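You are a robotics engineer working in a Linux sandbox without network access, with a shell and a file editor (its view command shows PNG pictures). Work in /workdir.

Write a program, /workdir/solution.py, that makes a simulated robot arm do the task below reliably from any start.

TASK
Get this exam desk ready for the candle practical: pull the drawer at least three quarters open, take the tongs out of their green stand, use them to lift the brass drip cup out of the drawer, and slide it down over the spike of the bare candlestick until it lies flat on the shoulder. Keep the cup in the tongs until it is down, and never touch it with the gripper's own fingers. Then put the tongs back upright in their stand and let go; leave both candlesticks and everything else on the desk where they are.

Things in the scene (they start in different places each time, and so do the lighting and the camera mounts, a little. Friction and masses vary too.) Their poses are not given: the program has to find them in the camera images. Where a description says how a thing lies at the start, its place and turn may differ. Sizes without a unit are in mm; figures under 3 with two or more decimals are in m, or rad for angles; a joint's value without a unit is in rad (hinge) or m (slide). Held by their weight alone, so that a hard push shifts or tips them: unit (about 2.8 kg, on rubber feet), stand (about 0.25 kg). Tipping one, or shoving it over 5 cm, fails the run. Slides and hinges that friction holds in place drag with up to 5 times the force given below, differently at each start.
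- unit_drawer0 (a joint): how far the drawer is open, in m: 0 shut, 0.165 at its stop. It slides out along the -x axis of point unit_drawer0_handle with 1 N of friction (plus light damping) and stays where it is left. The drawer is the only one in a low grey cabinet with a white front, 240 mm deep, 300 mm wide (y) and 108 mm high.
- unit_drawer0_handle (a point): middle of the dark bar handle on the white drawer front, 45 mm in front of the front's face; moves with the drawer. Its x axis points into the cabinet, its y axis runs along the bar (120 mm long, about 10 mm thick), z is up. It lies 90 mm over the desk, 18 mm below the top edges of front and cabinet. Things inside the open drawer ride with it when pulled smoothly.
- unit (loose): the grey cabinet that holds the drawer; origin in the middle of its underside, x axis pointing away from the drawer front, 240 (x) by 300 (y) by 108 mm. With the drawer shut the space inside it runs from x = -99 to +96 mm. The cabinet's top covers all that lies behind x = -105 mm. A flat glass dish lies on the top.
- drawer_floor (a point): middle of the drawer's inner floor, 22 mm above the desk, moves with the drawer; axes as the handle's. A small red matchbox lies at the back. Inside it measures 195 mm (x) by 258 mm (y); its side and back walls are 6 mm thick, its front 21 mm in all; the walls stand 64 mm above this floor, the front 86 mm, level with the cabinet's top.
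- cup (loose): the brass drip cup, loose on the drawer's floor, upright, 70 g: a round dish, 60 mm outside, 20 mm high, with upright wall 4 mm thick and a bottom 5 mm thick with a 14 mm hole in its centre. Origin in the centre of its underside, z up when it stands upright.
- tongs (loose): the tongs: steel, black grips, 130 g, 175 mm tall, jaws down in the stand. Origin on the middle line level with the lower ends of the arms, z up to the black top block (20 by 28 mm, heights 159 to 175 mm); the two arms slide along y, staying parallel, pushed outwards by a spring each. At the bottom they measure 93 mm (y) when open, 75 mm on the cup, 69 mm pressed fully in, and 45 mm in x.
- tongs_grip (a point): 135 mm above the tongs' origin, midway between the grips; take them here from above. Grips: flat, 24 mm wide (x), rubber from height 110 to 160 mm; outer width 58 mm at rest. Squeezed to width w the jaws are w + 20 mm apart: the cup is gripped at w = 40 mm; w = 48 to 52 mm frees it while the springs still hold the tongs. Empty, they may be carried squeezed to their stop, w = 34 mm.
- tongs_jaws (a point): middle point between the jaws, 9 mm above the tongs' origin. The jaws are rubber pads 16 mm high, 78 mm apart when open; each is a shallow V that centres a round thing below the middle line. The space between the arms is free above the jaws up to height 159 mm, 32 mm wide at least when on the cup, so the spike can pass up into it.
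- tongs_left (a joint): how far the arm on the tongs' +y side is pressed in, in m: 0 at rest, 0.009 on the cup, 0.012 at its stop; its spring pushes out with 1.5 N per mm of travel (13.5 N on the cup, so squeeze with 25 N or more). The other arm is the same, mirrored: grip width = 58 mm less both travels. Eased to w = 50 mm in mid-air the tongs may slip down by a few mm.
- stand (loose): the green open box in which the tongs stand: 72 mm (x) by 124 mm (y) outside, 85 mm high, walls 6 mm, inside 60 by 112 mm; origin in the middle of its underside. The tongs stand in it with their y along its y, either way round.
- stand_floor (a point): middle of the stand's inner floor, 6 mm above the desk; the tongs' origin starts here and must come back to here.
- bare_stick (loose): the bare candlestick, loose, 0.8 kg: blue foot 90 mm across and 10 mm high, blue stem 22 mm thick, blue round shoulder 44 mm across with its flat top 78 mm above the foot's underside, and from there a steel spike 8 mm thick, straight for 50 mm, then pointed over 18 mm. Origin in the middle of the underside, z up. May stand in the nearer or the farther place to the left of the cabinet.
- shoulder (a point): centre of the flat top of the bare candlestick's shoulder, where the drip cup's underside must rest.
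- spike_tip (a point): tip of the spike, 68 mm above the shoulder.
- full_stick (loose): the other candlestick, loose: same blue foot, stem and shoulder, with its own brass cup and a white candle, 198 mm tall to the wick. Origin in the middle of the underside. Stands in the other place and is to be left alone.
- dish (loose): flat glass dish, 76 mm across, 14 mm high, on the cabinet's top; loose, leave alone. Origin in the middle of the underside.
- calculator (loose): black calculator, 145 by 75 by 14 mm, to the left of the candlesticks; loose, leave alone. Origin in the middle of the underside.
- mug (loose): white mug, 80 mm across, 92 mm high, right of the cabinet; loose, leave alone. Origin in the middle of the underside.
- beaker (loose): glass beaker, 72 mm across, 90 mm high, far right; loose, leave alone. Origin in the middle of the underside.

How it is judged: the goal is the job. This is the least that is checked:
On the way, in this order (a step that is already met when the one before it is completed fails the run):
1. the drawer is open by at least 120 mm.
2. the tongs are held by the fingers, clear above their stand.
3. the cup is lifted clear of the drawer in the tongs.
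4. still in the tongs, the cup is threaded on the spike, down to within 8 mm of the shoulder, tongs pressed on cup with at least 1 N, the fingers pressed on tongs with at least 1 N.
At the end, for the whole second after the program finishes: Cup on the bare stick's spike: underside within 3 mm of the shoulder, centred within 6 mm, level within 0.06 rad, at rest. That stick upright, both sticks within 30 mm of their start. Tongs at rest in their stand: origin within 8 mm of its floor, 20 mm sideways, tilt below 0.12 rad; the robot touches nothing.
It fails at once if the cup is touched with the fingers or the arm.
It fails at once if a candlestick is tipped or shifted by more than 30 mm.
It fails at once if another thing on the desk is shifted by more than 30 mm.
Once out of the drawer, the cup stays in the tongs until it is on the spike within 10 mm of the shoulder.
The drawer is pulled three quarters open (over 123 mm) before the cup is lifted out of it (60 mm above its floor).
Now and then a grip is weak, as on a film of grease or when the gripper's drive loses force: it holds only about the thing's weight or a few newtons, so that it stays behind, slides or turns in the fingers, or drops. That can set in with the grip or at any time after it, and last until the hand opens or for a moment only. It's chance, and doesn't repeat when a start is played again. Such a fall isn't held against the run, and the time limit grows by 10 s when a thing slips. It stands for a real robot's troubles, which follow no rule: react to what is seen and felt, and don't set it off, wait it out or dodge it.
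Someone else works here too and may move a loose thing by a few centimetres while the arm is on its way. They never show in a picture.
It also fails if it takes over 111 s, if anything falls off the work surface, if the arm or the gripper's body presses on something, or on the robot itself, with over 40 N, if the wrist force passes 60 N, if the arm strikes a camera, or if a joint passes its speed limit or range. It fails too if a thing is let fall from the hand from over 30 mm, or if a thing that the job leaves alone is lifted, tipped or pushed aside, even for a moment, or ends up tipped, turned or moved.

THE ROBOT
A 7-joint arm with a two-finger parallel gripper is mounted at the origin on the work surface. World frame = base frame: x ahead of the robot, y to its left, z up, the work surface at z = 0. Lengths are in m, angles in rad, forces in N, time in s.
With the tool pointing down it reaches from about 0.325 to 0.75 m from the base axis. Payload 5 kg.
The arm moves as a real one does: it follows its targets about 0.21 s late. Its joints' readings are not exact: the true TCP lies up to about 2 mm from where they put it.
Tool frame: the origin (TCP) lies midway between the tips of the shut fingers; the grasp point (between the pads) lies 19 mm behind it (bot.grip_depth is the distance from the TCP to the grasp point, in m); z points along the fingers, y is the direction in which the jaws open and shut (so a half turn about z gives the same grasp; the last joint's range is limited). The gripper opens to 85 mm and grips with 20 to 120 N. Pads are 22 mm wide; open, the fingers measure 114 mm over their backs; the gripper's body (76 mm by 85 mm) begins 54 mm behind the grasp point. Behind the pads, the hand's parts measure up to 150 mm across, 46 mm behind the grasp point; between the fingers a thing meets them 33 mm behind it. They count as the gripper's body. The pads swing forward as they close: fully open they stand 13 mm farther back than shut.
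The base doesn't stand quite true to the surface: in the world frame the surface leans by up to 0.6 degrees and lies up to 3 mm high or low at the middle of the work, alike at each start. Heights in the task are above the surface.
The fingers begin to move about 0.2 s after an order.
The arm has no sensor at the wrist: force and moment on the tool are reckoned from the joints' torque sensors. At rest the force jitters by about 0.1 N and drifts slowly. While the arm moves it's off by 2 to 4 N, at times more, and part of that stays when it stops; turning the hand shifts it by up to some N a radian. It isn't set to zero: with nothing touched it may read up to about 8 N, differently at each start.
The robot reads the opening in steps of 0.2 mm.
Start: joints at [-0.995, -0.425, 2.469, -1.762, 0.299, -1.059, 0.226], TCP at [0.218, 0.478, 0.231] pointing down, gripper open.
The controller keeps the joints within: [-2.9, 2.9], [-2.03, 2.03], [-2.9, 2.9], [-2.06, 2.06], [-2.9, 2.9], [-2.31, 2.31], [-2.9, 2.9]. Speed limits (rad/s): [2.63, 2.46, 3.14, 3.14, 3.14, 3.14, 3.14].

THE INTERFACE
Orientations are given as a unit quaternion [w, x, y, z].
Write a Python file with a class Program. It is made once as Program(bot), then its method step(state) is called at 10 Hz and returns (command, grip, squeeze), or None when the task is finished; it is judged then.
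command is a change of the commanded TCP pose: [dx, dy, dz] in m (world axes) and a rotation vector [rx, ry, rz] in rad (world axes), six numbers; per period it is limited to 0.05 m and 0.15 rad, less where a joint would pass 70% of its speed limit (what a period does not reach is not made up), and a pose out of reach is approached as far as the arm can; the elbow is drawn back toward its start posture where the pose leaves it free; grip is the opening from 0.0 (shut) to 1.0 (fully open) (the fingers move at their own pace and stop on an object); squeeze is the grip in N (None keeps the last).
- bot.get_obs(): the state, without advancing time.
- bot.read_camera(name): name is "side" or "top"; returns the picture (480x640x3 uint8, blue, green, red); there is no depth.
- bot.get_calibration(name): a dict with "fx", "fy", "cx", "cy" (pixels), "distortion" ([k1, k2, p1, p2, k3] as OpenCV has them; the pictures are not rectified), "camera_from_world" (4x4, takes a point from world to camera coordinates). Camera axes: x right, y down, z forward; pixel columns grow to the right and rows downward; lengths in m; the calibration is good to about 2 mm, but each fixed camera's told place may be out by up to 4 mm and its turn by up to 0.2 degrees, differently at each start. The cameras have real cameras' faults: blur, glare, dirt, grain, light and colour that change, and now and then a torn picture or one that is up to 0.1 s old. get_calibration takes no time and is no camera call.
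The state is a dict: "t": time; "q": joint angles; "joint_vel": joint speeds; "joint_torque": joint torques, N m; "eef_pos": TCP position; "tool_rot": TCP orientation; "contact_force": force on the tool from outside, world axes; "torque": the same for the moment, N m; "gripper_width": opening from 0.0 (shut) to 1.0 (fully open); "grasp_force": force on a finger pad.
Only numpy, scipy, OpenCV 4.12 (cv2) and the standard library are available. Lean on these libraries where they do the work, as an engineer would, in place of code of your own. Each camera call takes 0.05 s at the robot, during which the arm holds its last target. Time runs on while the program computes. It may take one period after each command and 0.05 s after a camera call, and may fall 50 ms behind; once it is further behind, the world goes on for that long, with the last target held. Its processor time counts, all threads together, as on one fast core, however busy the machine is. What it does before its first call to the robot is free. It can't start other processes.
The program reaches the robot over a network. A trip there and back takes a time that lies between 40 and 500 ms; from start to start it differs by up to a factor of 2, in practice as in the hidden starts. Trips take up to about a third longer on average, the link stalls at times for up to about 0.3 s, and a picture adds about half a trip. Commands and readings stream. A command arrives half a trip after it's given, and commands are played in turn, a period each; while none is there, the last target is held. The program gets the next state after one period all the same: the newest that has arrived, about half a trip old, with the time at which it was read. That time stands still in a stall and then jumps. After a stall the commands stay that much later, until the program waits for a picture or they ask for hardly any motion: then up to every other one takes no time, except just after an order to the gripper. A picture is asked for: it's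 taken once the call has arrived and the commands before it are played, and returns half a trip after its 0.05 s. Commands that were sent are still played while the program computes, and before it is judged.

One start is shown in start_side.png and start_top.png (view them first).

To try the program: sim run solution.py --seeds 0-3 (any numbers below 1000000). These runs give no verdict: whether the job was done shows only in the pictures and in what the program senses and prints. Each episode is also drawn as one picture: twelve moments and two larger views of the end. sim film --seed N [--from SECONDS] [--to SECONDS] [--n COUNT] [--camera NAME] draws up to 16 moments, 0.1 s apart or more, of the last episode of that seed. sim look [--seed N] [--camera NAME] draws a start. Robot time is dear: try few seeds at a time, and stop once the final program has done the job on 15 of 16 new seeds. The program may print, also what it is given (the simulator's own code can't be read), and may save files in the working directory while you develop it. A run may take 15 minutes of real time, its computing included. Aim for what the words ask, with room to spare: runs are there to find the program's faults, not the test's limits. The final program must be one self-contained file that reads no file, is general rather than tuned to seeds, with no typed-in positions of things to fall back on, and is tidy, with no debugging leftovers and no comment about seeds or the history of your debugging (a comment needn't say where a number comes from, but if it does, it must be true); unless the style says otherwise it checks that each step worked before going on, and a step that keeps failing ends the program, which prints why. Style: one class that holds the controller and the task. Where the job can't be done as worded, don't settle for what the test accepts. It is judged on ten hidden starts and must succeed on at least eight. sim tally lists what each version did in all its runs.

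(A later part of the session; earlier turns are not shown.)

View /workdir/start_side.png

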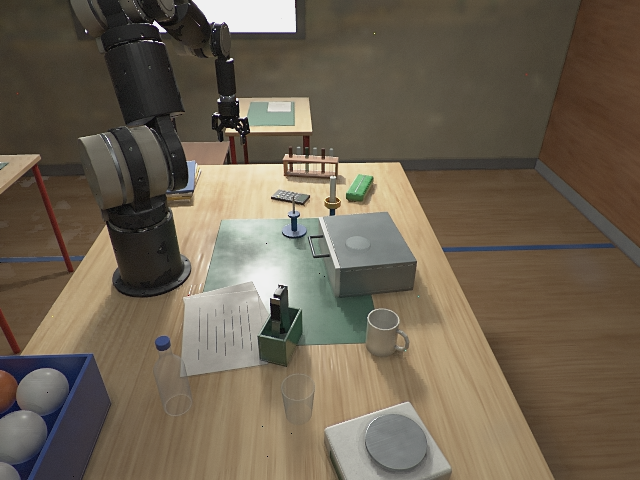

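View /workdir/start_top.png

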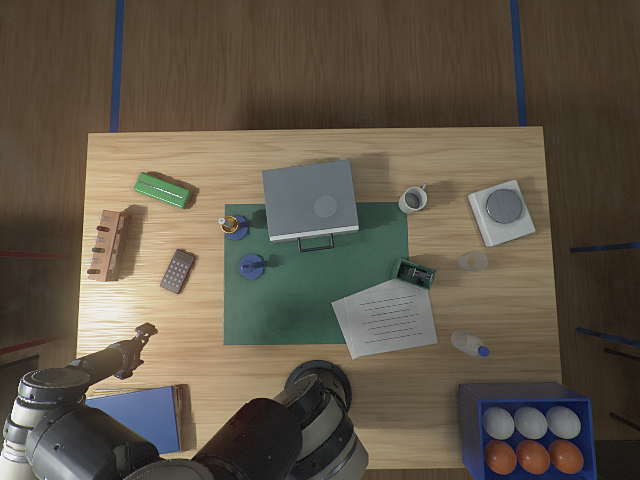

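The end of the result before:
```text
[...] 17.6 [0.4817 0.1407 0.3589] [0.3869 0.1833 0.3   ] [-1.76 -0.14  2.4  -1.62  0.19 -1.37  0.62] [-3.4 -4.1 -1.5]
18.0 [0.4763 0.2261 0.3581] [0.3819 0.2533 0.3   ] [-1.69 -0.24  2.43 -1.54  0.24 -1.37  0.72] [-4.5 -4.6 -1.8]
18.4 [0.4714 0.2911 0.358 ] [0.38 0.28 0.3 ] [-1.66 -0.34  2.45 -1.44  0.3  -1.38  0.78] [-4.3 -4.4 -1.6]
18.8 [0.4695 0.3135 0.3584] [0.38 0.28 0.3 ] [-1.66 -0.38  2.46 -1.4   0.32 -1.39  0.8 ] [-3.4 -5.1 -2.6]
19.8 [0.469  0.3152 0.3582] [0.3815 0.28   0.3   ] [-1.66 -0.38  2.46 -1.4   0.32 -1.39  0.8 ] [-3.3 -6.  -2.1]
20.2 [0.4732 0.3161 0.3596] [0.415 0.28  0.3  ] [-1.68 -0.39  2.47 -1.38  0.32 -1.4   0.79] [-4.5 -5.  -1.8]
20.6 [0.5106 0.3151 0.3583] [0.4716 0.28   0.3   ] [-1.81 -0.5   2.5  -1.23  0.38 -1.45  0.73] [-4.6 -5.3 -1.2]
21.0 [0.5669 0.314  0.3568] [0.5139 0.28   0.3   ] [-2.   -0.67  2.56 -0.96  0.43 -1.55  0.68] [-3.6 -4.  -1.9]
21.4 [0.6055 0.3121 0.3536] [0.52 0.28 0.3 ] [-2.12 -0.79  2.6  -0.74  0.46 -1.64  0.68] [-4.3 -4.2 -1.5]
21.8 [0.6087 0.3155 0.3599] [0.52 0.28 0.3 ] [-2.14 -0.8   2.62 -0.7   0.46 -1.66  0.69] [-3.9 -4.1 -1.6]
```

```bash
cd /workdir; cat > kin.py <<'E'
import numpy as np
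from scipy.spatial.transform import Rotation as R
sg=(1,1,1,-1,1,-1,1)
AX=[np.eye(3)[2 if i%2==0 else 1]*sg[i] for i in range(7)]
OFF=np.array([[0,0,0],[0,.1105,.4212],[0,0,0],[0,-.0957,.3402],[0,0,0],[0,-.0692,.3729],[0,0,0]])
OFF=np.array([[0,0,0],[0,.1105,.4212],[0,0,0],[0,-.0957,.3402],[0,0,0],[0,-.0692,.3729],[0,0,0]])
Q0=np.array([-0.995,-0.425,2.469,-1.762,0.299,-1.059,0.226]);LIM=np.array([2.9,2.03,2.9,2.06,2.9,2.31,2.9])
def rot(a,q):
    c,s=np.cos(q),np.sin(q)
    if a[2]: return np.array([[c,-s,0],[s,c,0],[0,0,1]])
    s*=a[1]; return np.array([[c,0,s],[0,1,0],[-s,0,c]])
def fk(q):
    p=np.array([0,0,.3626]);r=np.eye(3);ps=[];zs=[]
    for i in range(7):
        ps.append(p);zs.append(r@AX[i]);r=r@rot(AX[i],q[i]);p=p+r@OFF[i]
    zs=np.array(zs);J=np.vstack([np.cross(zs,p-np.array(ps)).T,zs.T])
    return p,r@np.diag([-1,-1,1.]),J
def down(yaw): return R.from_euler('z',yaw)*R.from_euler('x',np.pi)
E
cat > fk2.py <<'E'
from kin import *
import pickle
np.set_printoptions(precision=3,suppress=True,linewidth=170)
L=pickle.load(open('d/survey.pkl','rb'))['log']
for st,p,g in L[::3]:
    q=st['q'];pp,r,J=fk(q);n=np.linalg.svd(J)[2][-1];n*=np.sign(n[2])
    print(round(st['t'],1),np.abs(pp-st['eef_pos']).max().round(4),q,n,round(n@(Q0-q),3),round(n@st['joint_vel'],3),r[:,2])
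E
python3 fk2.py
```

```text
0.0 0.0 [-0.995 -0.425  2.47  -1.763  0.299 -1.059  0.226] [-0.336  0.243  0.66  -0.012 -0.416  0.029  0.467] -0.0 0.0 [-0. -0. -1.]
0.2 0.0 [-0.995 -0.425  2.47  -1.763  0.299 -1.059  0.226] [-0.336  0.243  0.66  -0.012 -0.416  0.029  0.467] -0.0 0.0 [-0. -0. -1.]
0.5 0.0 [-0.995 -0.425  2.47  -1.763  0.299 -1.059  0.226] [-0.336  0.243  0.66  -0.012 -0.416  0.029  0.467] -0.0 -0.001 [-0. -0. -1.]
1.4 0.0 [-0.995 -0.425  2.47  -1.763  0.299 -1.059  0.226] [-0.336  0.243  0.66  -0.012 -0.416  0.029  0.467] -0.0 -0.0 [-0. -0. -1.]
1.7 0.0 [-0.991 -0.412  2.462 -1.767  0.289 -1.068  0.224] [-0.34   0.243  0.665 -0.011 -0.409  0.025  0.464] -0.0 -0.003 [ 0.002 -0.003 -1.   ]
2.0 0.0 [-0.959 -0.323  2.421 -1.786  0.235 -1.118  0.218] [-0.379  0.227  0.699 -0.003 -0.353  0.003  0.438] 0.005 -0.006 [-0.     0.002 -1.   ]
2.3 0.0 [-0.91  -0.206  2.374 -1.803  0.159 -1.187  0.224] [-0.458  0.171  0.749  0.016 -0.25  -0.02   0.37 ] 0.037 -0.02 [-0.004  0.007 -1.   ]
2.6 0.0 [-0.888 -0.156  2.359 -1.813  0.119 -1.218  0.235] [-0.507  0.123  0.769  0.029 -0.184 -0.025  0.319] 0.067 0.008 [-0.001  0.002 -1.   ]
2.9 0.0 [-0.864 -0.083  2.359 -1.878  0.054 -1.214  0.261] [-0.594  0.008  0.775  0.056 -0.053 -0.016  0.2  ] 0.144 0.026 [ 0.007 -0.009 -1.   ]
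3.2 0.0 [-0.894  0.096  2.453 -2.002 -0.059 -1.215  0.315] [-0.655 -0.338  0.563  0.113  0.271  0.119 -0.196] 0.412 0.405 [-0.006  0.    -1.   ]
3.5 0.0 [-1.271  0.104  2.788 -2.059 -0.039 -1.169  0.211] [-0.68  -0.271  0.624  0.15   0.167  0.084 -0.129] -0.135 1.937 [ 0.001  0.011 -1.   ]
3.8 0.0 [-1.564  0.059  2.891 -2.063 -0.006 -1.15  -0.042] [-0.684 -0.224  0.663  0.161  0.102  0.047 -0.068] -0.495 0.603 [-0.013 -0.012 -1.   ]
4.1 0.0 [-1.777  0.023  2.897 -2.063  0.012 -1.126 -0.328] [-0.679 -0.196  0.685  0.16   0.07   0.026 -0.027] -0.682 0.54 [-0.026 -0.015 -1.   ]
4.4 0.0 [-1.967 -0.028  2.897 -2.064  0.022 -1.086 -0.58 ] [-0.668 -0.155  0.71   0.155  0.022 -0.     0.032] -0.813 0.37 [-0.031 -0.02  -0.999]
4.7 0.0 [-2.086 -0.072  2.88  -2.063  0.03  -1.049 -0.762] [-0.654 -0.118  0.727  0.147 -0.02  -0.019  0.086] -0.847 0.039 [-0.033 -0.023 -0.999]
5.0 0.0 [-2.126 -0.095  2.857 -2.059  0.037 -1.031 -0.848] [-0.644 -0.096  0.735  0.14  -0.043 -0.028  0.116] -0.826 0.001 [-0.033 -0.023 -0.999]
5.3 0.0 [-2.13  -0.097  2.854 -2.057  0.039 -1.029 -0.86 ] [-0.643 -0.094  0.736  0.14  -0.045 -0.028  0.118] -0.823 0.0 [-0.031 -0.02  -0.999]
6.2 0.0 [-2.132 -0.098  2.853 -2.056  0.039 -1.028 -0.861] [-0.642 -0.093  0.736  0.139 -0.047 -0.028  0.12 ] -0.823 0.0 [-0.031 -0.02  -0.999]
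6.5 0.0 [-2.149 -0.094  2.882 -2.059  0.036 -1.029 -0.848] [-0.646 -0.1    0.733  0.144 -0.044 -0.028  0.111] -0.863 0.219 [-0.032 -0.02  -0.999]
6.8 0.0 [-2.151 -0.068  2.897 -2.062  0.036 -1.058 -0.831] [-0.656 -0.122  0.725  0.15  -0.018 -0.018  0.08 ] -0.9 -0.042 [-0.042 -0.019 -0.999]
7.1 0.0 [-2.127 -0.032  2.898 -2.062  0.043 -1.106 -0.812] [-0.667 -0.151  0.712  0.155  0.019 -0.002  0.037] -0.911 -0.07 [-0.063 -0.018 -0.998]
7.4 0.0 [-2.104  0.008  2.898 -2.062  0.049 -1.156 -0.788] [-0.676 -0.183  0.693  0.159  0.055  0.017 -0.01 ] -0.914 -0.075 [-0.082 -0.017 -0.996]
7.7 0.0 [-2.087  0.033  2.898 -2.062  0.053 -1.189 -0.771] [-0.681 -0.204  0.679  0.16   0.077  0.03  -0.039] -0.909 -0.034 [-0.094 -0.016 -0.995]
8.0 0.0 [-2.084  0.037  2.898 -2.063  0.054 -1.196 -0.767] [-0.681 -0.207  0.677  0.16   0.08   0.032 -0.044] -0.908 -0.001 [-0.098 -0.018 -0.995]
8.9 0.0 [-2.083  0.038  2.898 -2.062  0.054 -1.196 -0.767] [-0.682 -0.208  0.676  0.16   0.081  0.033 -0.045] -0.908 0.0 [-0.098 -0.017 -0.995]
9.2 0.0 [-2.084  0.039  2.898 -2.062  0.054 -1.198 -0.763] [-0.682 -0.208  0.676  0.16   0.081  0.033 -0.046] -0.908 0.012 [-0.099 -0.018 -0.995]
9.5 0.0 [-2.116  0.044  2.871 -2.039  0.055 -1.222 -0.717] [-0.682 -0.213  0.672  0.158  0.09   0.037 -0.052] -0.913 -0.031 [-0.099 -0.007 -0.995]
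9.8 0.0 [-2.183  0.044  2.798 -1.986  0.058 -1.267 -0.627] [-0.682 -0.217  0.67   0.151  0.105  0.04  -0.057] -0.91 0.0 [-0.097  0.018 -0.995]
10.1 0.0 [-2.257  0.023  2.708 -1.909  0.071 -1.315 -0.531] [-0.679 -0.201  0.683  0.14   0.102  0.033 -0.033] -0.903 -0.0 [-0.089  0.043 -0.995]
10.4 0.0 [-2.31  -0.014  2.631 -1.841  0.089 -1.348 -0.465] [-0.67  -0.161  0.709  0.128  0.074  0.019  0.019] -0.886 -0.007 [-0.081  0.057 -0.995]
10.7 0.0 [-2.328 -0.03   2.601 -1.815  0.1   -1.358 -0.445] [-0.664 -0.141  0.721  0.122  0.059  0.013  0.042] -0.874 -0.016 [-0.076  0.064 -0.995]
11.0 0.0 [-2.368 -0.069  2.55  -1.793  0.126 -1.348 -0.45 ] [-0.641 -0.085  0.748  0.107  0.011  0.002  0.106] -0.833 -0.009 [-0.069  0.073 -0.995]
11.3 0.0 [-2.474 -0.182  2.464 -1.731  0.202 -1.332 -0.477] [-0.534  0.082  0.775  0.06  -0.152 -0.009  0.282] -0.627 -0.049 [-0.058  0.083 -0.995]
11.6 0.0 [-2.635 -0.329  2.414 -1.634  0.304 -1.33  -0.49 ] [-0.387  0.221  0.734  0.012 -0.313  0.024  0.405] -0.319 -0.038 [-0.041  0.088 -0.995]
11.9 0.0 [-2.768 -0.434  2.401 -1.546  0.376 -1.342 -0.471] [-0.314  0.265  0.704 -0.006 -0.384  0.058  0.431] -0.16 -0.027 [-0.028  0.092 -0.995]
12.2 0.0 [-2.805 -0.461  2.397 -1.515  0.401 -1.35  -0.461] [-0.297  0.272  0.697 -0.011 -0.4    0.07   0.432] -0.117 -0.004 [-0.018  0.097 -0.995]
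12.5 0.0 [-2.806 -0.46   2.396 -1.512  0.403 -1.351 -0.46 ] [-0.297  0.272  0.698 -0.011 -0.4    0.071  0.431] -0.117 0.0 [-0.015  0.099 -0.995]
13.4 0.0 [-2.808 -0.463  2.396 -1.512  0.403 -1.351 -0.46 ] [-0.296  0.273  0.697 -0.011 -0.401  0.071  0.431] -0.114 0.003 [-0.017  0.098 -0.995]
13.7 0.0 [-2.766 -0.444  2.383 -1.534  0.395 -1.348 -0.429] [-0.298  0.276  0.697 -0.012 -0.394  0.069  0.434] -0.117 -0.001 [-0.02   0.097 -0.995]
14.0 0.0 [-2.615 -0.372  2.343 -1.595  0.364 -1.339 -0.325] [-0.312  0.278  0.703 -0.015 -0.369  0.058  0.438] -0.147 0.04 [-0.018  0.097 -0.995]
14.3 0.0 [-2.38  -0.266  2.289 -1.662  0.304 -1.336 -0.142] [-0.345  0.266  0.721 -0.016 -0.323  0.035  0.43 ] -0.22 0.049 [-0.015  0.098 -0.995]
14.6 0.0 [-2.124 -0.158  2.247 -1.7    0.232 -1.349  0.083] [-0.424  0.208  0.758 -0.005 -0.242  0.012  0.379] -0.324 0.017 [-0.014  0.102 -0.995]
14.9 0.0 [-1.955 -0.106  2.254 -1.693  0.191 -1.369  0.268] [-0.517  0.112  0.783  0.019 -0.146  0.007  0.292] -0.391 0.043 [-0.016  0.105 -0.994]
15.2 0.0 [-1.894 -0.117  2.283 -1.66   0.19  -1.385  0.365] [-0.522  0.103  0.784  0.026 -0.146  0.005  0.284] -0.411 0.07 [-0.016  0.1   -0.995]
15.5 0.0 [-1.888 -0.13   2.301 -1.645  0.194 -1.39   0.394] [-0.515  0.109  0.783  0.028 -0.157  0.004  0.29 ] -0.427 0.046 [-0.018  0.096 -0.995]
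15.8 0.0 [-1.894 -0.127  2.312 -1.643  0.194 -1.391  0.4  ] [-0.526  0.095  0.784  0.033 -0.146  0.005  0.278] -0.444 0.045 [-0.017  0.099 -0.995]
16.7 0.0 [-1.902 -0.126  2.325 -1.642  0.191 -1.391  0.405] [-0.534  0.085  0.784  0.037 -0.138  0.004  0.269] -0.463 0.015 [-0.017  0.098 -0.995]
17.0 0.0 [-1.886 -0.12   2.338 -1.644  0.185 -1.389  0.437] [-0.549  0.067  0.784  0.043 -0.122  0.003  0.253] -0.477 0.032 [-0.017  0.098 -0.995]
17.3 0.0 [-1.825 -0.114  2.365 -1.646  0.177 -1.381  0.521] [-0.568  0.04   0.781  0.053 -0.101  0.003  0.229] -0.488 0.027 [-0.018  0.099 -0.995]
17.6 0.0 [-1.755 -0.14   2.396 -1.623  0.188 -1.371  0.62 ] [-0.55   0.059  0.781  0.053 -0.134  0.001  0.251] -0.499 0.016 [-0.017  0.099 -0.995]
17.9 0.0 [-1.701 -0.213  2.421 -1.566  0.228 -1.367  0.7  ] [-0.484  0.124  0.775  0.039 -0.223  0.005  0.314] -0.502 -0.002 [-0.017  0.097 -0.995]
18.2 0.0 [-1.672 -0.296  2.44  -1.488  0.274 -1.373  0.756] [-0.418  0.172  0.759  0.026 -0.303  0.017  0.356] -0.481 -0.006 [-0.016  0.096 -0.995]
18.5 0.0 [-1.662 -0.357  2.455 -1.423  0.306 -1.385  0.791] [-0.379  0.192  0.748  0.018 -0.348  0.028  0.37 ] -0.459 -0.001 [-0.017  0.096 -0.995]
18.8 0.0 [-1.66  -0.375  2.46  -1.4    0.316 -1.39   0.803] [-0.369  0.196  0.745  0.017 -0.361  0.031  0.372] -0.452 0.006 [-0.017  0.098 -0.995]
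19.1 0.0 [-1.66  -0.376  2.462 -1.398  0.317 -1.39   0.804] [-0.369  0.196  0.746  0.017 -0.361  0.031  0.371] -0.454 0.002 [-0.017  0.099 -0.995]
20.0 0.0 [-1.66  -0.377  2.463 -1.397  0.317 -1.39   0.805] [-0.369  0.196  0.745  0.017 -0.362  0.031  0.372] -0.454 0.006 [-0.017  0.098 -0.995]
20.3 0.0 [-1.698 -0.407  2.472 -1.356  0.333 -1.404  0.783] [-0.353  0.2    0.742  0.015 -0.379  0.037  0.372] -0.442 0.007 [-0.017  0.101 -0.995]
20.6 0.0 [-1.811 -0.504  2.502 -1.228  0.376 -1.449  0.733] [-0.307  0.209  0.734  0.009 -0.431  0.049  0.367] -0.397 0.012 [-0.016  0.096 -0.995]
20.9 0.0 [-1.953 -0.627  2.542 -1.034  0.422 -1.522  0.691] [-0.251  0.205  0.732  0.003 -0.491  0.055  0.34 ] -0.328 0.023 [-0.017  0.094 -0.995]
21.2 0.0 [-2.075 -0.743  2.581 -0.831  0.453 -1.602  0.68 ] [-0.196  0.191  0.732 -0.005 -0.545  0.049  0.298] -0.253 0.032 [-0.019  0.092 -0.996]
21.5 0.0 [-2.136 -0.804  2.606 -0.714  0.464 -1.65   0.684] [-0.165  0.181  0.733 -0.011 -0.573  0.041  0.269] -0.213 0.036 [-0.021  0.091 -0.996]
21.8 0.0 [-2.139 -0.798  2.616 -0.699  0.461 -1.656  0.688] [-0.165  0.177  0.735 -0.01  -0.575  0.038  0.265] -0.226 0.036 [-0.016  0.1   -0.995]
```

```bash
cd /workdir; cat > ik.py <<'E'
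from kin import *
from scipy.optimize import least_squares
np.set_printoptions(precision=2,suppress=True,linewidth=170)
def ik(p,r,q3,q):
    def f(x):
        qq=np.insert(x,2,q3);pp,rr,_=fk(qq);return np.r_[pp-p,R.from_matrix(rr@r.as_matrix().T).as_rotvec()*.3]
    s=least_squares(f,np.delete(q,2));return np.insert(s.x,2,q3),s.cost
if __name__=='__main__':
  for z in (.08,.15,.22,.3):
    for x in (.55,.5,.46,.42,.38):
      print(z,x,end=' ')
      for q3 in (2.0,2.469,2.9):
        q,c=ik(np.array([x,0,z]),down(0),q3,np.array([-2,-.4,2.4,-1.8,.3,-1,0.2]))
        print(q,'%.0e'%c,end=' | ')
      print()
E
python3 ik.py
```

```text
0.08 0.55 [-2.15 -1.19  2.   -1.7   1.21 -1.13 -0.54] 8e-25 | [-2.24 -0.84  2.47 -1.76  0.7  -0.8  -0.12] 3e-20 | [-2.46 -0.66  2.9  -1.79  0.23 -0.72  0.32] 2e-17 | 
0.08 0.5 [-2.08 -1.14  2.   -1.87  1.24 -1.06 -0.62] 2e-24 | [-2.17 -0.75  2.47 -1.94  0.71 -0.71 -0.13] 7e-30 | [-2.39 -0.57  2.9  -1.98  0.22 -0.62  0.37] 2e-29 | 
0.08 0.46 [-2.02 -1.1   2.   -2.    1.26 -1.01 -0.69] 9e-17 | [-2.1  -0.68  2.47 -2.08  0.73 -0.63 -0.13] 1e-23 | [-2.32 -0.49  2.9  -2.13  0.22 -0.54  0.42] 3e-26 | 
0.08 0.42 [-1.96 -1.05  2.   -2.13  1.29 -0.97 -0.75] 3e-23 | [-2.03 -0.61  2.47 -2.21  0.74 -0.55 -0.13] 1e-18 | [-2.24 -0.42  2.9  -2.28  0.22 -0.47  0.48] 5e-23 | 
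0.08 0.38 [-1.24  0.62  2.   -2.63 -0.72 -0.94  1.32] 1e-19 | [-1.94 -0.54  2.47 -2.35  0.77 -0.48 -0.11] 2e-32 | [-2.14 -0.34  2.9  -2.44  0.21 -0.39  0.57] 2e-19 | 
0.15 0.55 [-2.12 -1.01  2.   -1.67  1.   -1.16 -0.4 ] 2e-23 | [-2.22 -0.67  2.47 -1.74  0.51 -0.92  0.04] 7e-26 | [-2.45 -0.53  2.9  -1.74  0.16 -0.89  0.38] 2e-18 | 
0.15 0.5 [-2.03 -0.91  2.   -1.85  0.97 -1.06 -0.43] 4e-19 | [-2.12 -0.54  2.47 -1.93  0.45 -0.82  0.1 ] 2e-22 | [-2.38 -0.41  2.9  -1.93  0.13 -0.81  0.45] 6e-18 | 
0.15 0.46 [-1.94 -0.82  2.   -1.99  0.93 -0.98 -0.42] 1e-21 | [-2.03 -0.42  2.47 -2.09  0.38 -0.75  0.19] 4e-20 | [-2.31 -0.31  2.9  -2.08  0.11 -0.76  0.52] 4e-18 | 
0.15 0.42 [-1.31  0.4   2.   -2.4  -0.45 -0.96  0.99] 2e-25 | [-1.92 -0.27  2.47 -2.26  0.26 -0.69  0.37] 1e-20 | [-2.22 -0.2   2.9  -2.23  0.07 -0.71  0.63] 3e-18 | 
0.15 0.38 [-1.42 -0.03  2.   -2.44  0.04 -0.69  0.55] 8e-17 | [-1.74  0.02  2.47 -2.45 -0.02 -0.7   0.74] 6e-29 | [-2.11 -0.06  2.9  -2.39  0.02 -0.69  0.77] 1e-17 | 
0.22 0.55 [-2.09 -0.84  2.   -1.61  0.81 -1.23 -0.26] 1e-29 | [-2.2  -0.53  2.47 -1.67  0.37 -1.07  0.16] 4e-17 | [-2.45 -0.43  2.9  -1.65  0.11 -1.07  0.42] 9e-18 | 
0.22 0.5 [-1.96 -0.69  2.   -1.81  0.7  -1.12 -0.21] 8e-19 | [-2.08 -0.36  2.47 -1.88  0.26 -1.    0.27] 3e-17 | [-2.37 -0.29  2.9  -1.84  0.08 -1.01  0.5 ] 5e-18 | 
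0.22 0.46 [-1.81 -0.51  2.   -1.97  0.55 -1.01 -0.07] 4e-26 | [-1.96 -0.18  2.47 -2.04  0.14 -0.96  0.44] 9e-27 | [-2.3  -0.17  2.9  -1.99  0.05 -0.98  0.58] 5e-19 | 
0.22 0.42 [-1.57 -0.15  2.   -2.15  0.18 -0.95  0.32] 3e-05 | [-1.79  0.1   2.47 -2.22 -0.07 -1.    0.73] 9e-17 | [-2.2  -0.03  2.9  -2.13  0.01 -0.97  0.69] 5e-18 | 
0.22 0.38 [-1.57 -0.17  2.   -2.18  0.23 -0.97  0.29] 5e-04 | [-1.55  0.51  2.47 -2.33 -0.3  -1.26  1.08] 8e-05 | [-2.07  0.14  2.9  -2.28 -0.04 -1.    0.85] 9e-28 | 
0.3 0.55 [-2.06 -0.69  2.   -1.5   0.63 -1.36 -0.11] 3e-19 | [-2.18 -0.41  2.47 -1.55  0.26 -1.27  0.25] 2e-24 | [-2.45 -0.35  2.9  -1.51  0.09 -1.29  0.44] 6e-30 | 
0.3 0.5 [-1.86 -0.45  2.   -1.72  0.43 -1.25  0.03] 4e-26 | [-2.04 -0.2   2.47 -1.76  0.13 -1.23  0.4 ] 1e-26 | [-2.36 -0.2   2.9  -1.7   0.05 -1.25  0.53] 2e-16 | 
0.3 0.46 [-1.57 -0.06  2.   -1.9   0.06 -1.24  0.41] 2e-05 | [-1.88  0.03  2.47 -1.92 -0.02 -1.25  0.6 ] 5e-22 | [-2.28 -0.07  2.9  -1.84  0.02 -1.24  0.61] 2e-17 | 
0.3 0.42 [-1.57 -0.06  2.   -1.91  0.09 -1.28  0.4 ] 5e-04 | [-1.55  0.5   2.47 -2.07 -0.29 -1.49  1.01] 2e-05 | [-2.18  0.09  2.9  -1.98 -0.02 -1.25  0.73] 3e-18 | 
0.3 0.38 [-1.57 -0.07  2.   -1.93  0.12 -1.32  0.38] 2e-03 | [-1.55  0.49  2.47 -2.08 -0.23 -1.51  1.  ] 5e-04 | [-2.03  0.28  2.9  -2.11 -0.07 -1.31  0.9 ] 2e-24 |
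```

```bash
cd /workdir; cat > t0.py <<'E'
import pickle,glob,cv2,numpy as np
fs=sorted(glob.glob('d/g*'))
ims=[]
for f in fs:
    d=pickle.load(open(f,'rb'));c=d['cal']['top'];T=np.array(c['camera_from_world']);K=np.array([[c['fx'],0,c['cx']],[0,c['fy'],c['cy']],[0,0,1]])
    X,Y=np.meshgrid(np.arange(.9,.2,-.002),np.arange(.5,-.5,-.002),indexing='ij')
    P=np.stack([X,Y,X*0+.085],-1).reshape(-1,3)
    uv=cv2.projectPoints(P,cv2.Rodrigues(T[:3,:3])[0],T[:3,3],K,c['distortion'])[0].reshape(*X.shape,2).astype('f4')
    im=cv2.remap(d['img']['top'][0],uv,None,cv2.INTER_CUBIC)
    for k in range(0,500,50): im[::4,k]=255; im[k:k+1,::4]=255
    cv2.circle(im,(250,450),235,(0,0,255),1)
    ims.append(im)
cv2.imwrite('v.png',np.vstack([np.hstack(ims[i:i+4]) for i in (0,4,8,12)]))
E
python3 t0.py
```

View /workdir/v.png

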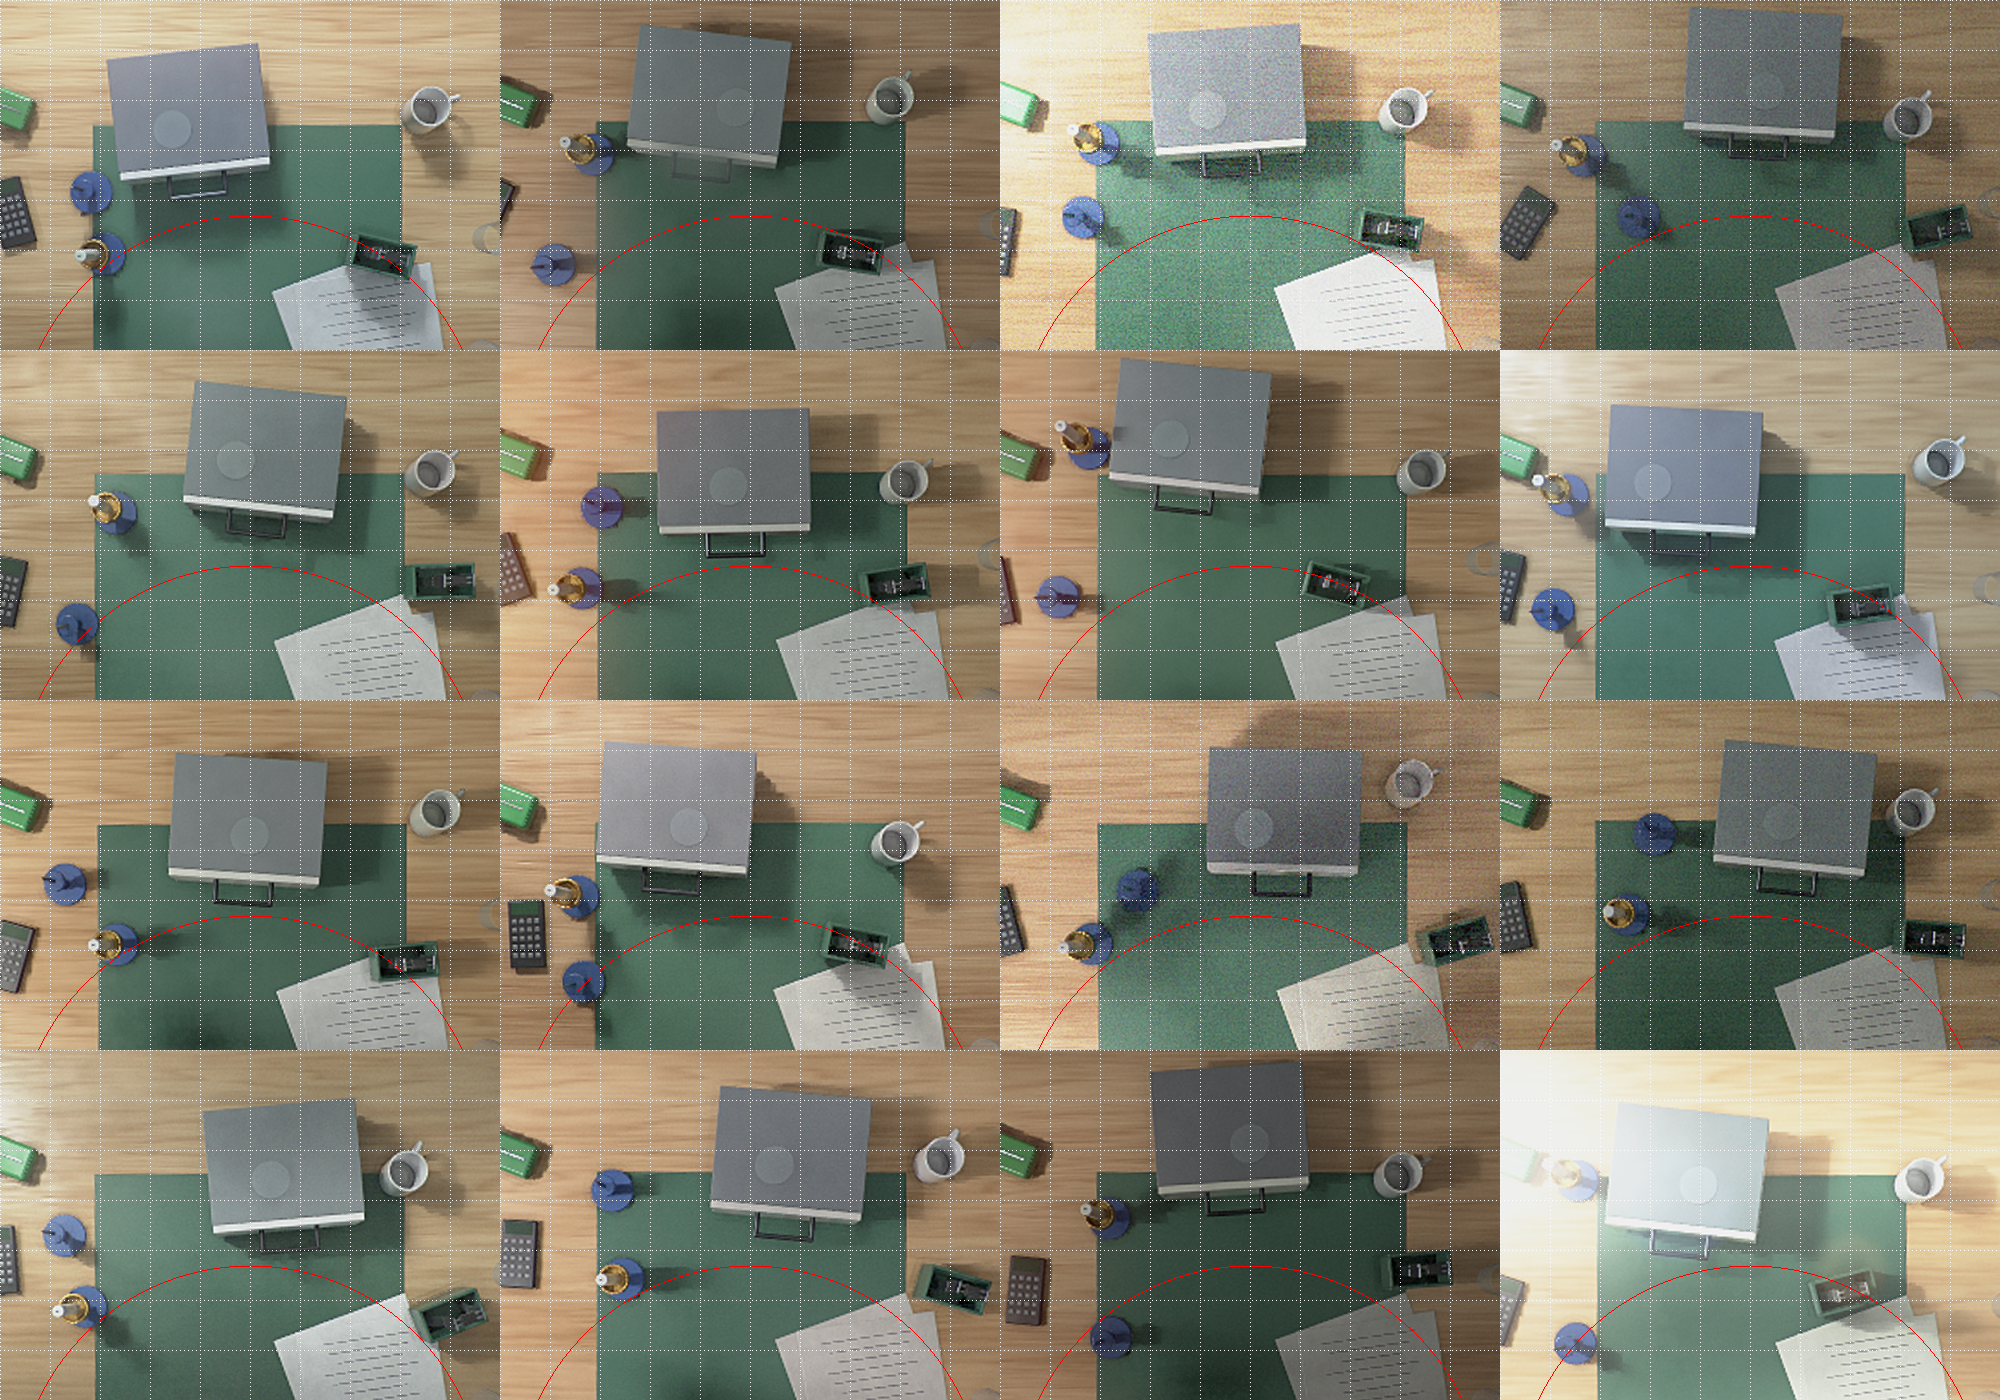

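```bash
cd /workdir; cat > t1.py <<'E'
import pickle,glob,cv2,numpy as np
fs=sorted(glob.glob('d/g*'))
def crop(d,n,p,h=32,s=6):
    c=d['cal'][n];T=np.array(c['camera_from_world']);K=np.array([[c['fx'],0,c['cx']],[0,c['fy'],c['cy']],[0,0,1]])
    uv=cv2.projectPoints(np.array([p]),cv2.Rodrigues(T[:3,:3])[0],T[:3,3],K,c['distortion'])[0].ravel()
    M=np.array([[s,0,h*s-uv[0]*s],[0,s,h*s-uv[1]*s]])
    im=cv2.warpAffine(d['img'][n][0],M,(2*h*s,2*h*s),flags=cv2.INTER_CUBIC); 
    im=(255*(im/255.)**.6).astype('u1'); cv2.circle(im,(h*s,h*s),2,(0,0,255),-1); return im
ds=[pickle.load(open(f,'rb')) for f in fs]
P=[.2178,.4774,.2312]
rows=[np.hstack([crop(d,n,P) for d in ds[k:k+5]]) for k in (0,5) for n in('top','side')]
cv2.imwrite('v.png',np.vstack(rows))
for d in ds: print([np.linalg.inv(d['cal'][n]['camera_from_world'])[:3,3].round(3) for n in('top','side')])
E
python3 t1.py
```

View /workdir/v.png

```text
[array([ 0.408, -0.009,  1.326]), array([ 0.438, -1.159,  0.897])]
[array([ 0.424, -0.019,  1.304]), array([ 0.438, -1.174,  0.883])]
[array([ 0.416, -0.011,  1.33 ]), array([ 0.452, -1.158,  0.906])]
[array([ 0.442, -0.012,  1.332]), array([ 0.425, -1.167,  0.911])]
[array([ 0.414, -0.005,  1.33 ]), array([ 0.433, -1.163,  0.912])]
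[array([ 0.431, -0.008,  1.331]), array([ 0.418, -1.152,  0.882])]
[array([ 0.409, -0.022,  1.331]), array([ 0.453, -1.186,  0.911])]
[array([0.417, 0.003, 1.318]), array([ 0.422, -1.163,  0.901])]
[array([ 0.406, -0.018,  1.31 ]), array([ 0.42 , -1.179,  0.902])]
[array([ 0.428, -0.002,  1.319]), array([ 0.422, -1.156,  0.913])]
[array([ 0.445, -0.023,  1.319]), array([ 0.439, -1.175,  0.894])]
[array([0.418, 0.009, 1.329]), array([ 0.433, -1.157,  0.918])]
[array([ 0.439, -0.011,  1.323]), array([ 0.43 , -1.177,  0.9  ])]
[array([ 0.444, -0.017,  1.336]), array([ 0.455, -1.157,  0.92 ])]
[array([4.390e-01, 1.000e-03, 1.321e+00]), array([ 0.453, -1.171,  0.92 ])]
[array([ 0.415, -0.017,  1.336]), array([ 0.444, -1.176,  0.923])]
```

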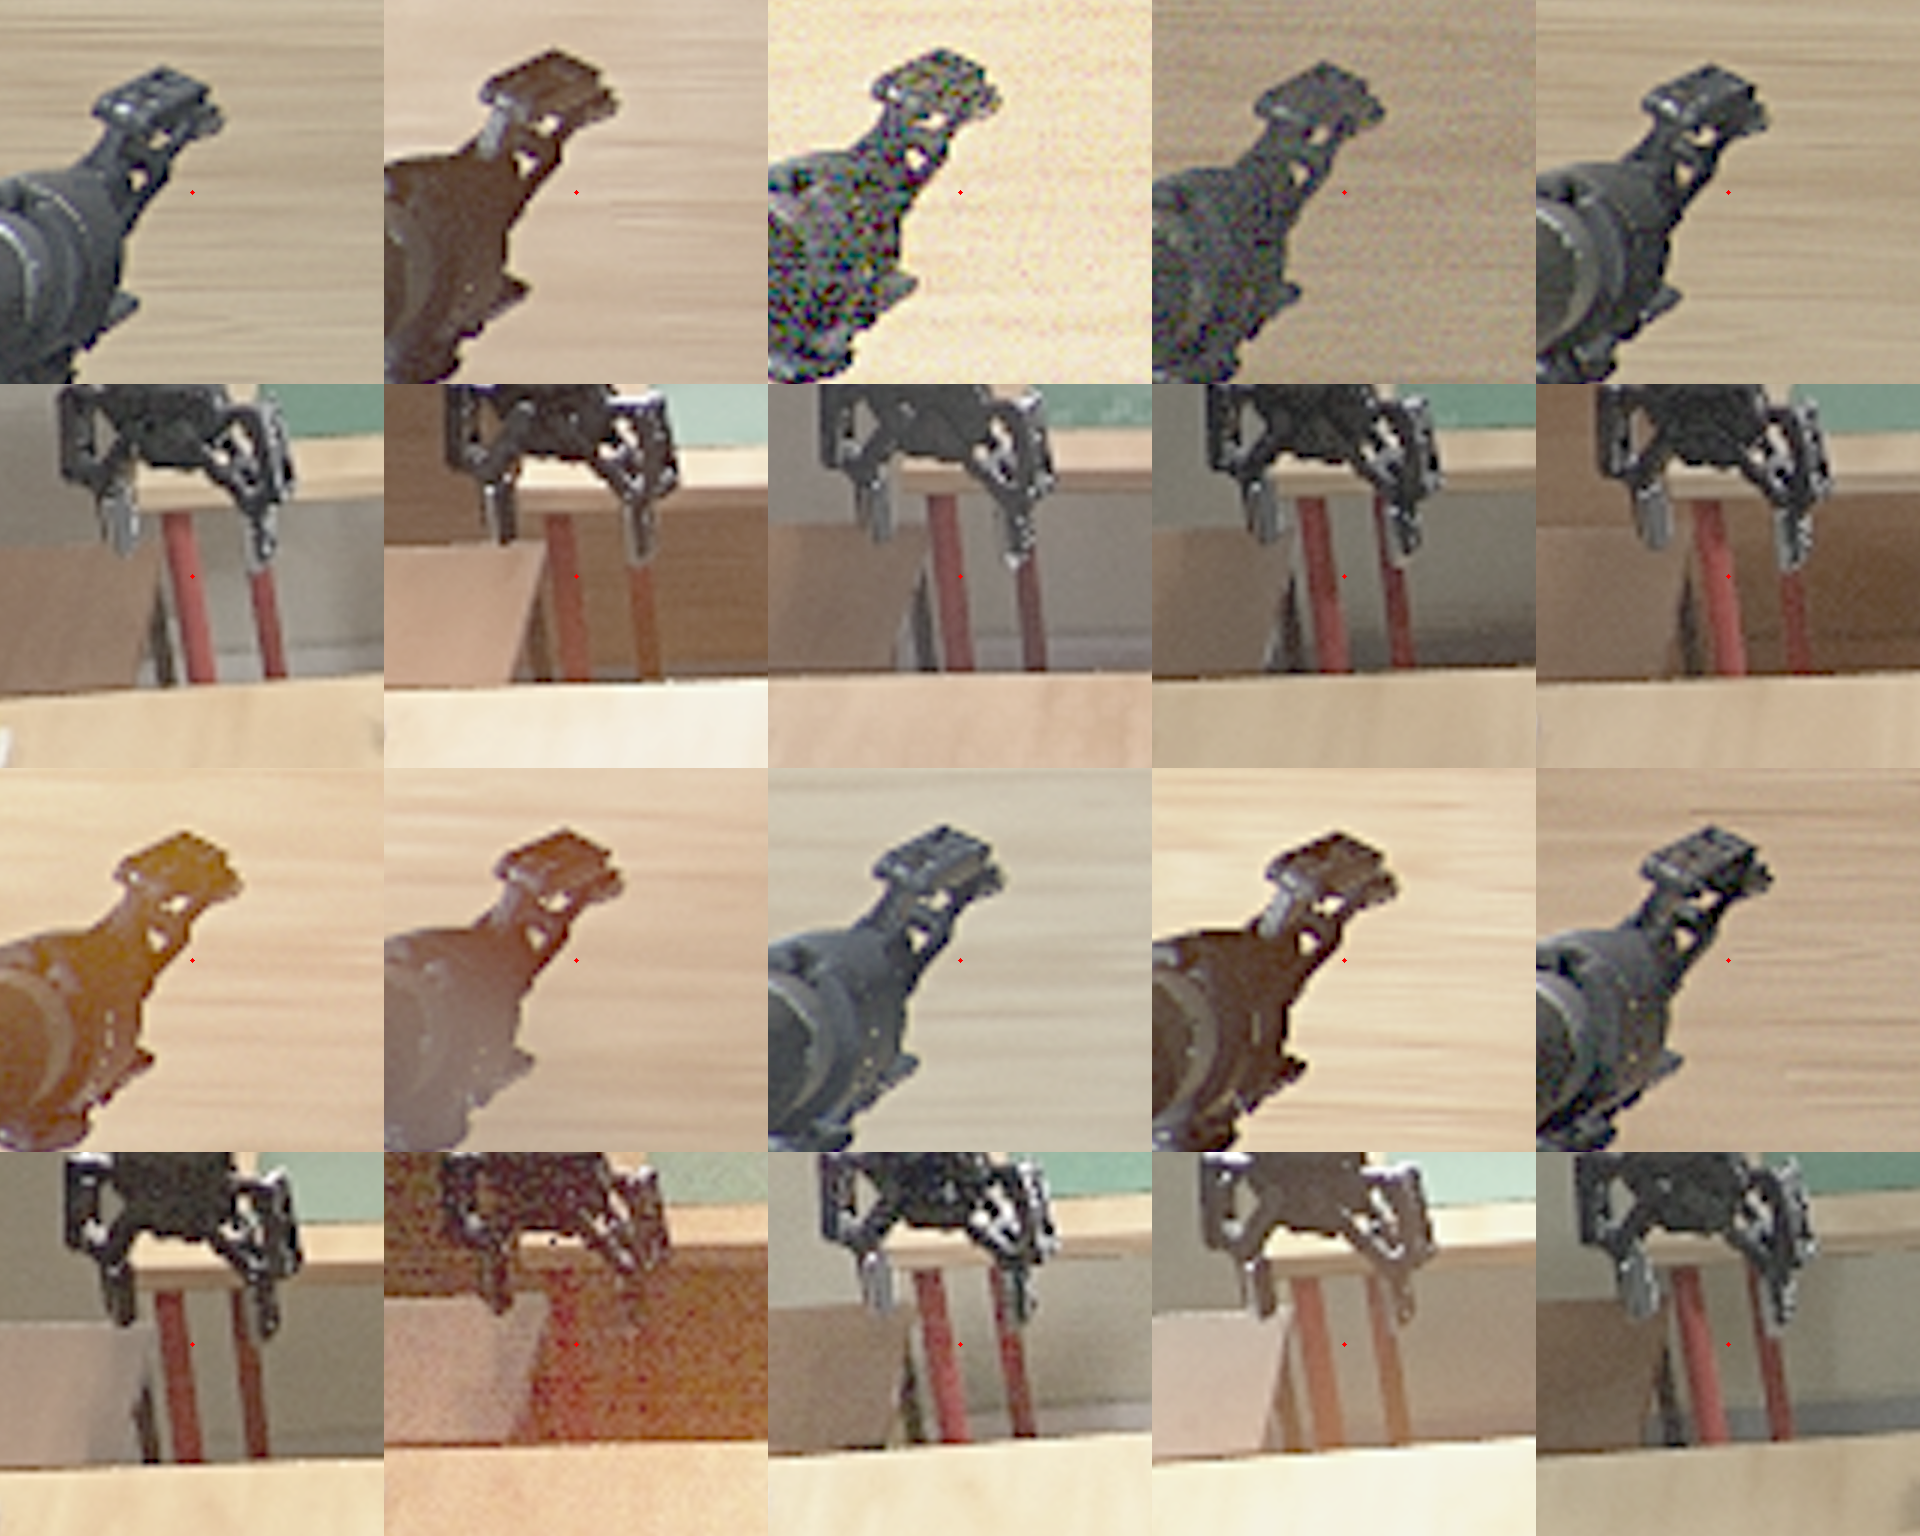

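```bash
cd /workdir; cat > ik2.py <<'E'
from ik import *
def ori(yaw,t): return R.from_euler('z',yaw)*R.from_euler('y',t)*R.from_euler('x',np.pi)
for p in ([.41,-.42,.14],[.41,-.42,.26],[.38,-.36,.14],[.39,-.22,.14]):
  for t in (-.2,0,.2):
    print(p,t,end=' ');q=np.array([-2.8,-.6,2.4,-1.5,.5,-1,0.2])
    for q3 in (2.469,2.0,1.6,1.2):
        q,c=ik(np.array(p),ori(0,t),q3,q); print(q[[0,1,3,4]],'%.0e'%c,end=' | ')
    print()
E
python3 ik2.py
cat > survey2.py <<'E'
import numpy as np, cv2, pickle, time, os
from scipy.spatial.transform import Rotation as R
def ori(yaw,t): return R.from_euler('z',yaw)*R.from_euler('y',t)*R.from_euler('x',np.pi)
class Program:
    def __init__(s, bot):
        s.bot=bot; s.st=bot.get_obs(); s.sync()
        s.d={'cal':{n:bot.get_calibration(n) for n in('top','side')},'shots':[],'log':[]}
        s.g=0.; s.gen=s.run()
    def sync(s): s.p=s.st['eef_pos'].copy(); s.r=R.from_quat(s.st['tool_rot'],scalar_first=True)
    def step(s,st):
        s.st=st; s.d['log'].append((st,s.p.copy(),s.g))
        c=next(s.gen,None)
        if c is None: pickle.dump(s.d,open('d/survey2.pkl','wb')); return None
        return c,s.g,40
    def move(s,p,r,T):
        p=np.array(p);p0,r0=s.p.copy(),s.r; rv=(r*r0.inv()).as_rotvec(); n=int(T*10); a0=0
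        for i in range(1,n+1):
            a=.5-.5*np.cos(np.pi*i/n); s.p=p0+a*(p-p0); yield np.r_[(a-a0)*(p-p0),(a-a0)*rv]; a0=a
        s.r=r
    def shot(s,pic=True):
        for i in range(8): yield np.zeros(6)
        if pic: s.d['shots'].append(({n:s.bot.read_camera(n) for n in('top','side')},s.bot.get_obs()))
        o=s.st; print(o['t'],(o['eef_pos']-s.p).round(4),(R.from_quat(o['tool_rot'],scalar_first=True)*s.r.inv()).as_rotvec().round(3),o['q'].round(2),o['contact_force'].round(1))
        s.sync()
    def run(s):
        yield from s.move([.4,.4,.28],ori(.6,.1),1.5)
        yield from s.move([.46,.0,.28],ori(0,.2),2); yield from s.shot()
        yield from s.move([.41,-.42,.28],ori(0,.2),2.5); yield from s.shot()
        yield from s.move([.41,-.42,.28],ori(0,.2),1); yield from s.shot(0)
        yield from s.move([.41,-.42,.15],ori(0,.2),1.5); yield from s.shot(0)
        yield from s.move([.41,-.42,.15],ori(0,.2),1); yield from s.shot()
        yield from s.move([.41,-.42,.28],ori(0,.2),1); 
        yield from s.move([.46,.0,.28],ori(0,.2),2); yield from s.shot(0)
E
sim run survey2.py --seeds 6
```

```text
[0.41, -0.42, 0.14] -0.2 [-3.12 -0.68 -1.75  0.74] 4e-28 | [-3.01 -1.01 -1.7   1.23] 2e-18 | [-3.06 -1.38 -1.66  1.59] 1e-22 | [-3.2  -1.7  -1.62  1.91] 2e-23 | 
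[0.41, -0.42, 0.14] 0 [-3.08 -0.78 -1.59  0.56] 9e-20 | [-2.99 -1.1  -1.53  1.04] 7e-19 | [-3.04 -1.43 -1.48  1.42] 3e-23 | [-3.18 -1.7  -1.42  1.76] 1e-23 | 
[0.41, -0.42, 0.14] 0.2 [-3.09 -0.91 -1.39  0.46] 8e-26 | [-3.01 -1.21 -1.33  0.92] 6e-19 | [-3.06 -1.49 -1.27  1.3 ] 3e-23 | [-3.19 -1.7  -1.2   1.64] 6e-24 | 
[0.41, -0.42, 0.26] -0.2 [-3.07 -0.43 -1.65  0.43] 1e-20 | [-2.95 -0.72 -1.59  0.86] 6e-24 | [-3.02 -1.1  -1.52  1.29] 4e-20 | [-3.2  -1.42 -1.45  1.68] 3e-22 | 
[0.41, -0.42, 0.26] 0 [-3.07 -0.58 -1.46  0.37] 2e-20 | [-2.97 -0.86 -1.41  0.78] 3e-17 | [-3.04 -1.18 -1.33  1.19] 1e-23 | [-3.2  -1.45 -1.25  1.57] 6e-24 | 
[0.41, -0.42, 0.26] 0.2 [-3.1  -0.76 -1.24  0.35] 4e-30 | [-3.02 -1.01 -1.19  0.74] 3e-18 | [-3.09 -1.27 -1.11  1.11] 3e-23 | [-3.23 -1.48 -1.02  1.49] 5e-24 | 
[0.38, -0.36, 0.14] -0.2 [-2.96 -0.52 -2.    0.68] 2e-24 | [-2.86 -0.88 -1.93  1.2 ] 1e-18 | [-2.93 -1.34 -1.88  1.56] 2e-19 | [-3.1  -1.72 -1.84  1.84] 1e-23 | 
[0.38, -0.36, 0.14] 0 [-2.93 -0.63 -1.84  0.51] 4e-23 | [-2.84 -0.99 -1.77  1.02] 2e-20 | [-2.9  -1.39 -1.71  1.4 ] 1e-21 | [-3.06 -1.72 -1.66  1.7 ] 2e-24 | 
[0.38, -0.36, 0.14] 0.2 [-2.94 -0.78 -1.66  0.44] 5e-28 | [-2.85 -1.12 -1.59  0.9 ] 2e-20 | [-2.9  -1.47 -1.53  1.28] 1e-23 | [-3.05 -1.74 -1.46  1.59] 1e-24 | 
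[0.39, -0.22, 0.14] -0.2 [-2.43 -0.19 -2.4   0.27] 3e-26 | [-1.95  0.22 -2.53 -0.42] 2e-17 | [-1.7   0.14 -2.47 -0.25] 4e-31 | [-1.42  0.16 -2.39 -0.21] 4e-19 | 
[0.39, -0.22, 0.14] 0 [-2.53 -0.42 -2.14  0.4 ] 2e-20 | [-2.44 -0.84 -2.04  0.97] 1e-25 | [-2.54 -1.34 -1.97  1.37] 3e-29 | [-2.74 -1.74 -1.91  1.62] 8e-23 | 
[0.39, -0.22, 0.14] 0.2 [-2.6  -0.63 -1.9   0.44] 7e-17 | [-2.5  -1.02 -1.84  0.91] 2e-21 | [-2.58 -1.44 -1.77  1.27] 1e-20 | [-2.75 -1.78 -1.7   1.53] 2e-26 | 
seed 6: stopped at 12.02 s: the force at the wrist passed 60 N (12.02 s)
  peaks (forces smoothed over 0.04 s; joint_speed as a share of its limit): {'wrist_N': 78.39, 'joint_speed': 0.53}
  printed:
    4.2083 [-0.0001  0.0009  0.0002] [ 0.    -0.     0.001] [-2.1  -0.42  2.38 -1.65  0.35 -1.39  0.19] [-0.4  1.9 -0.7]
    8.175 [-0.0083  0.0276 -0.0018] [-0.031 -0.011  0.009] [-2.9  -0.88  2.03 -1.33  0.62 -1.49 -0.83] [-0.3  1.8  0.5]
    10.6417 [-0.0101  0.0281 -0.0007] [-0.028 -0.011  0.005] [-2.9  -0.88  2.03 -1.34  0.62 -1.49 -0.83] [-0.4  1.1  0.3]
seed 6 drawn, picture: /workdir/pics/film_18_6.png
1 run
```

View /workdir/pics/film_18_6.png

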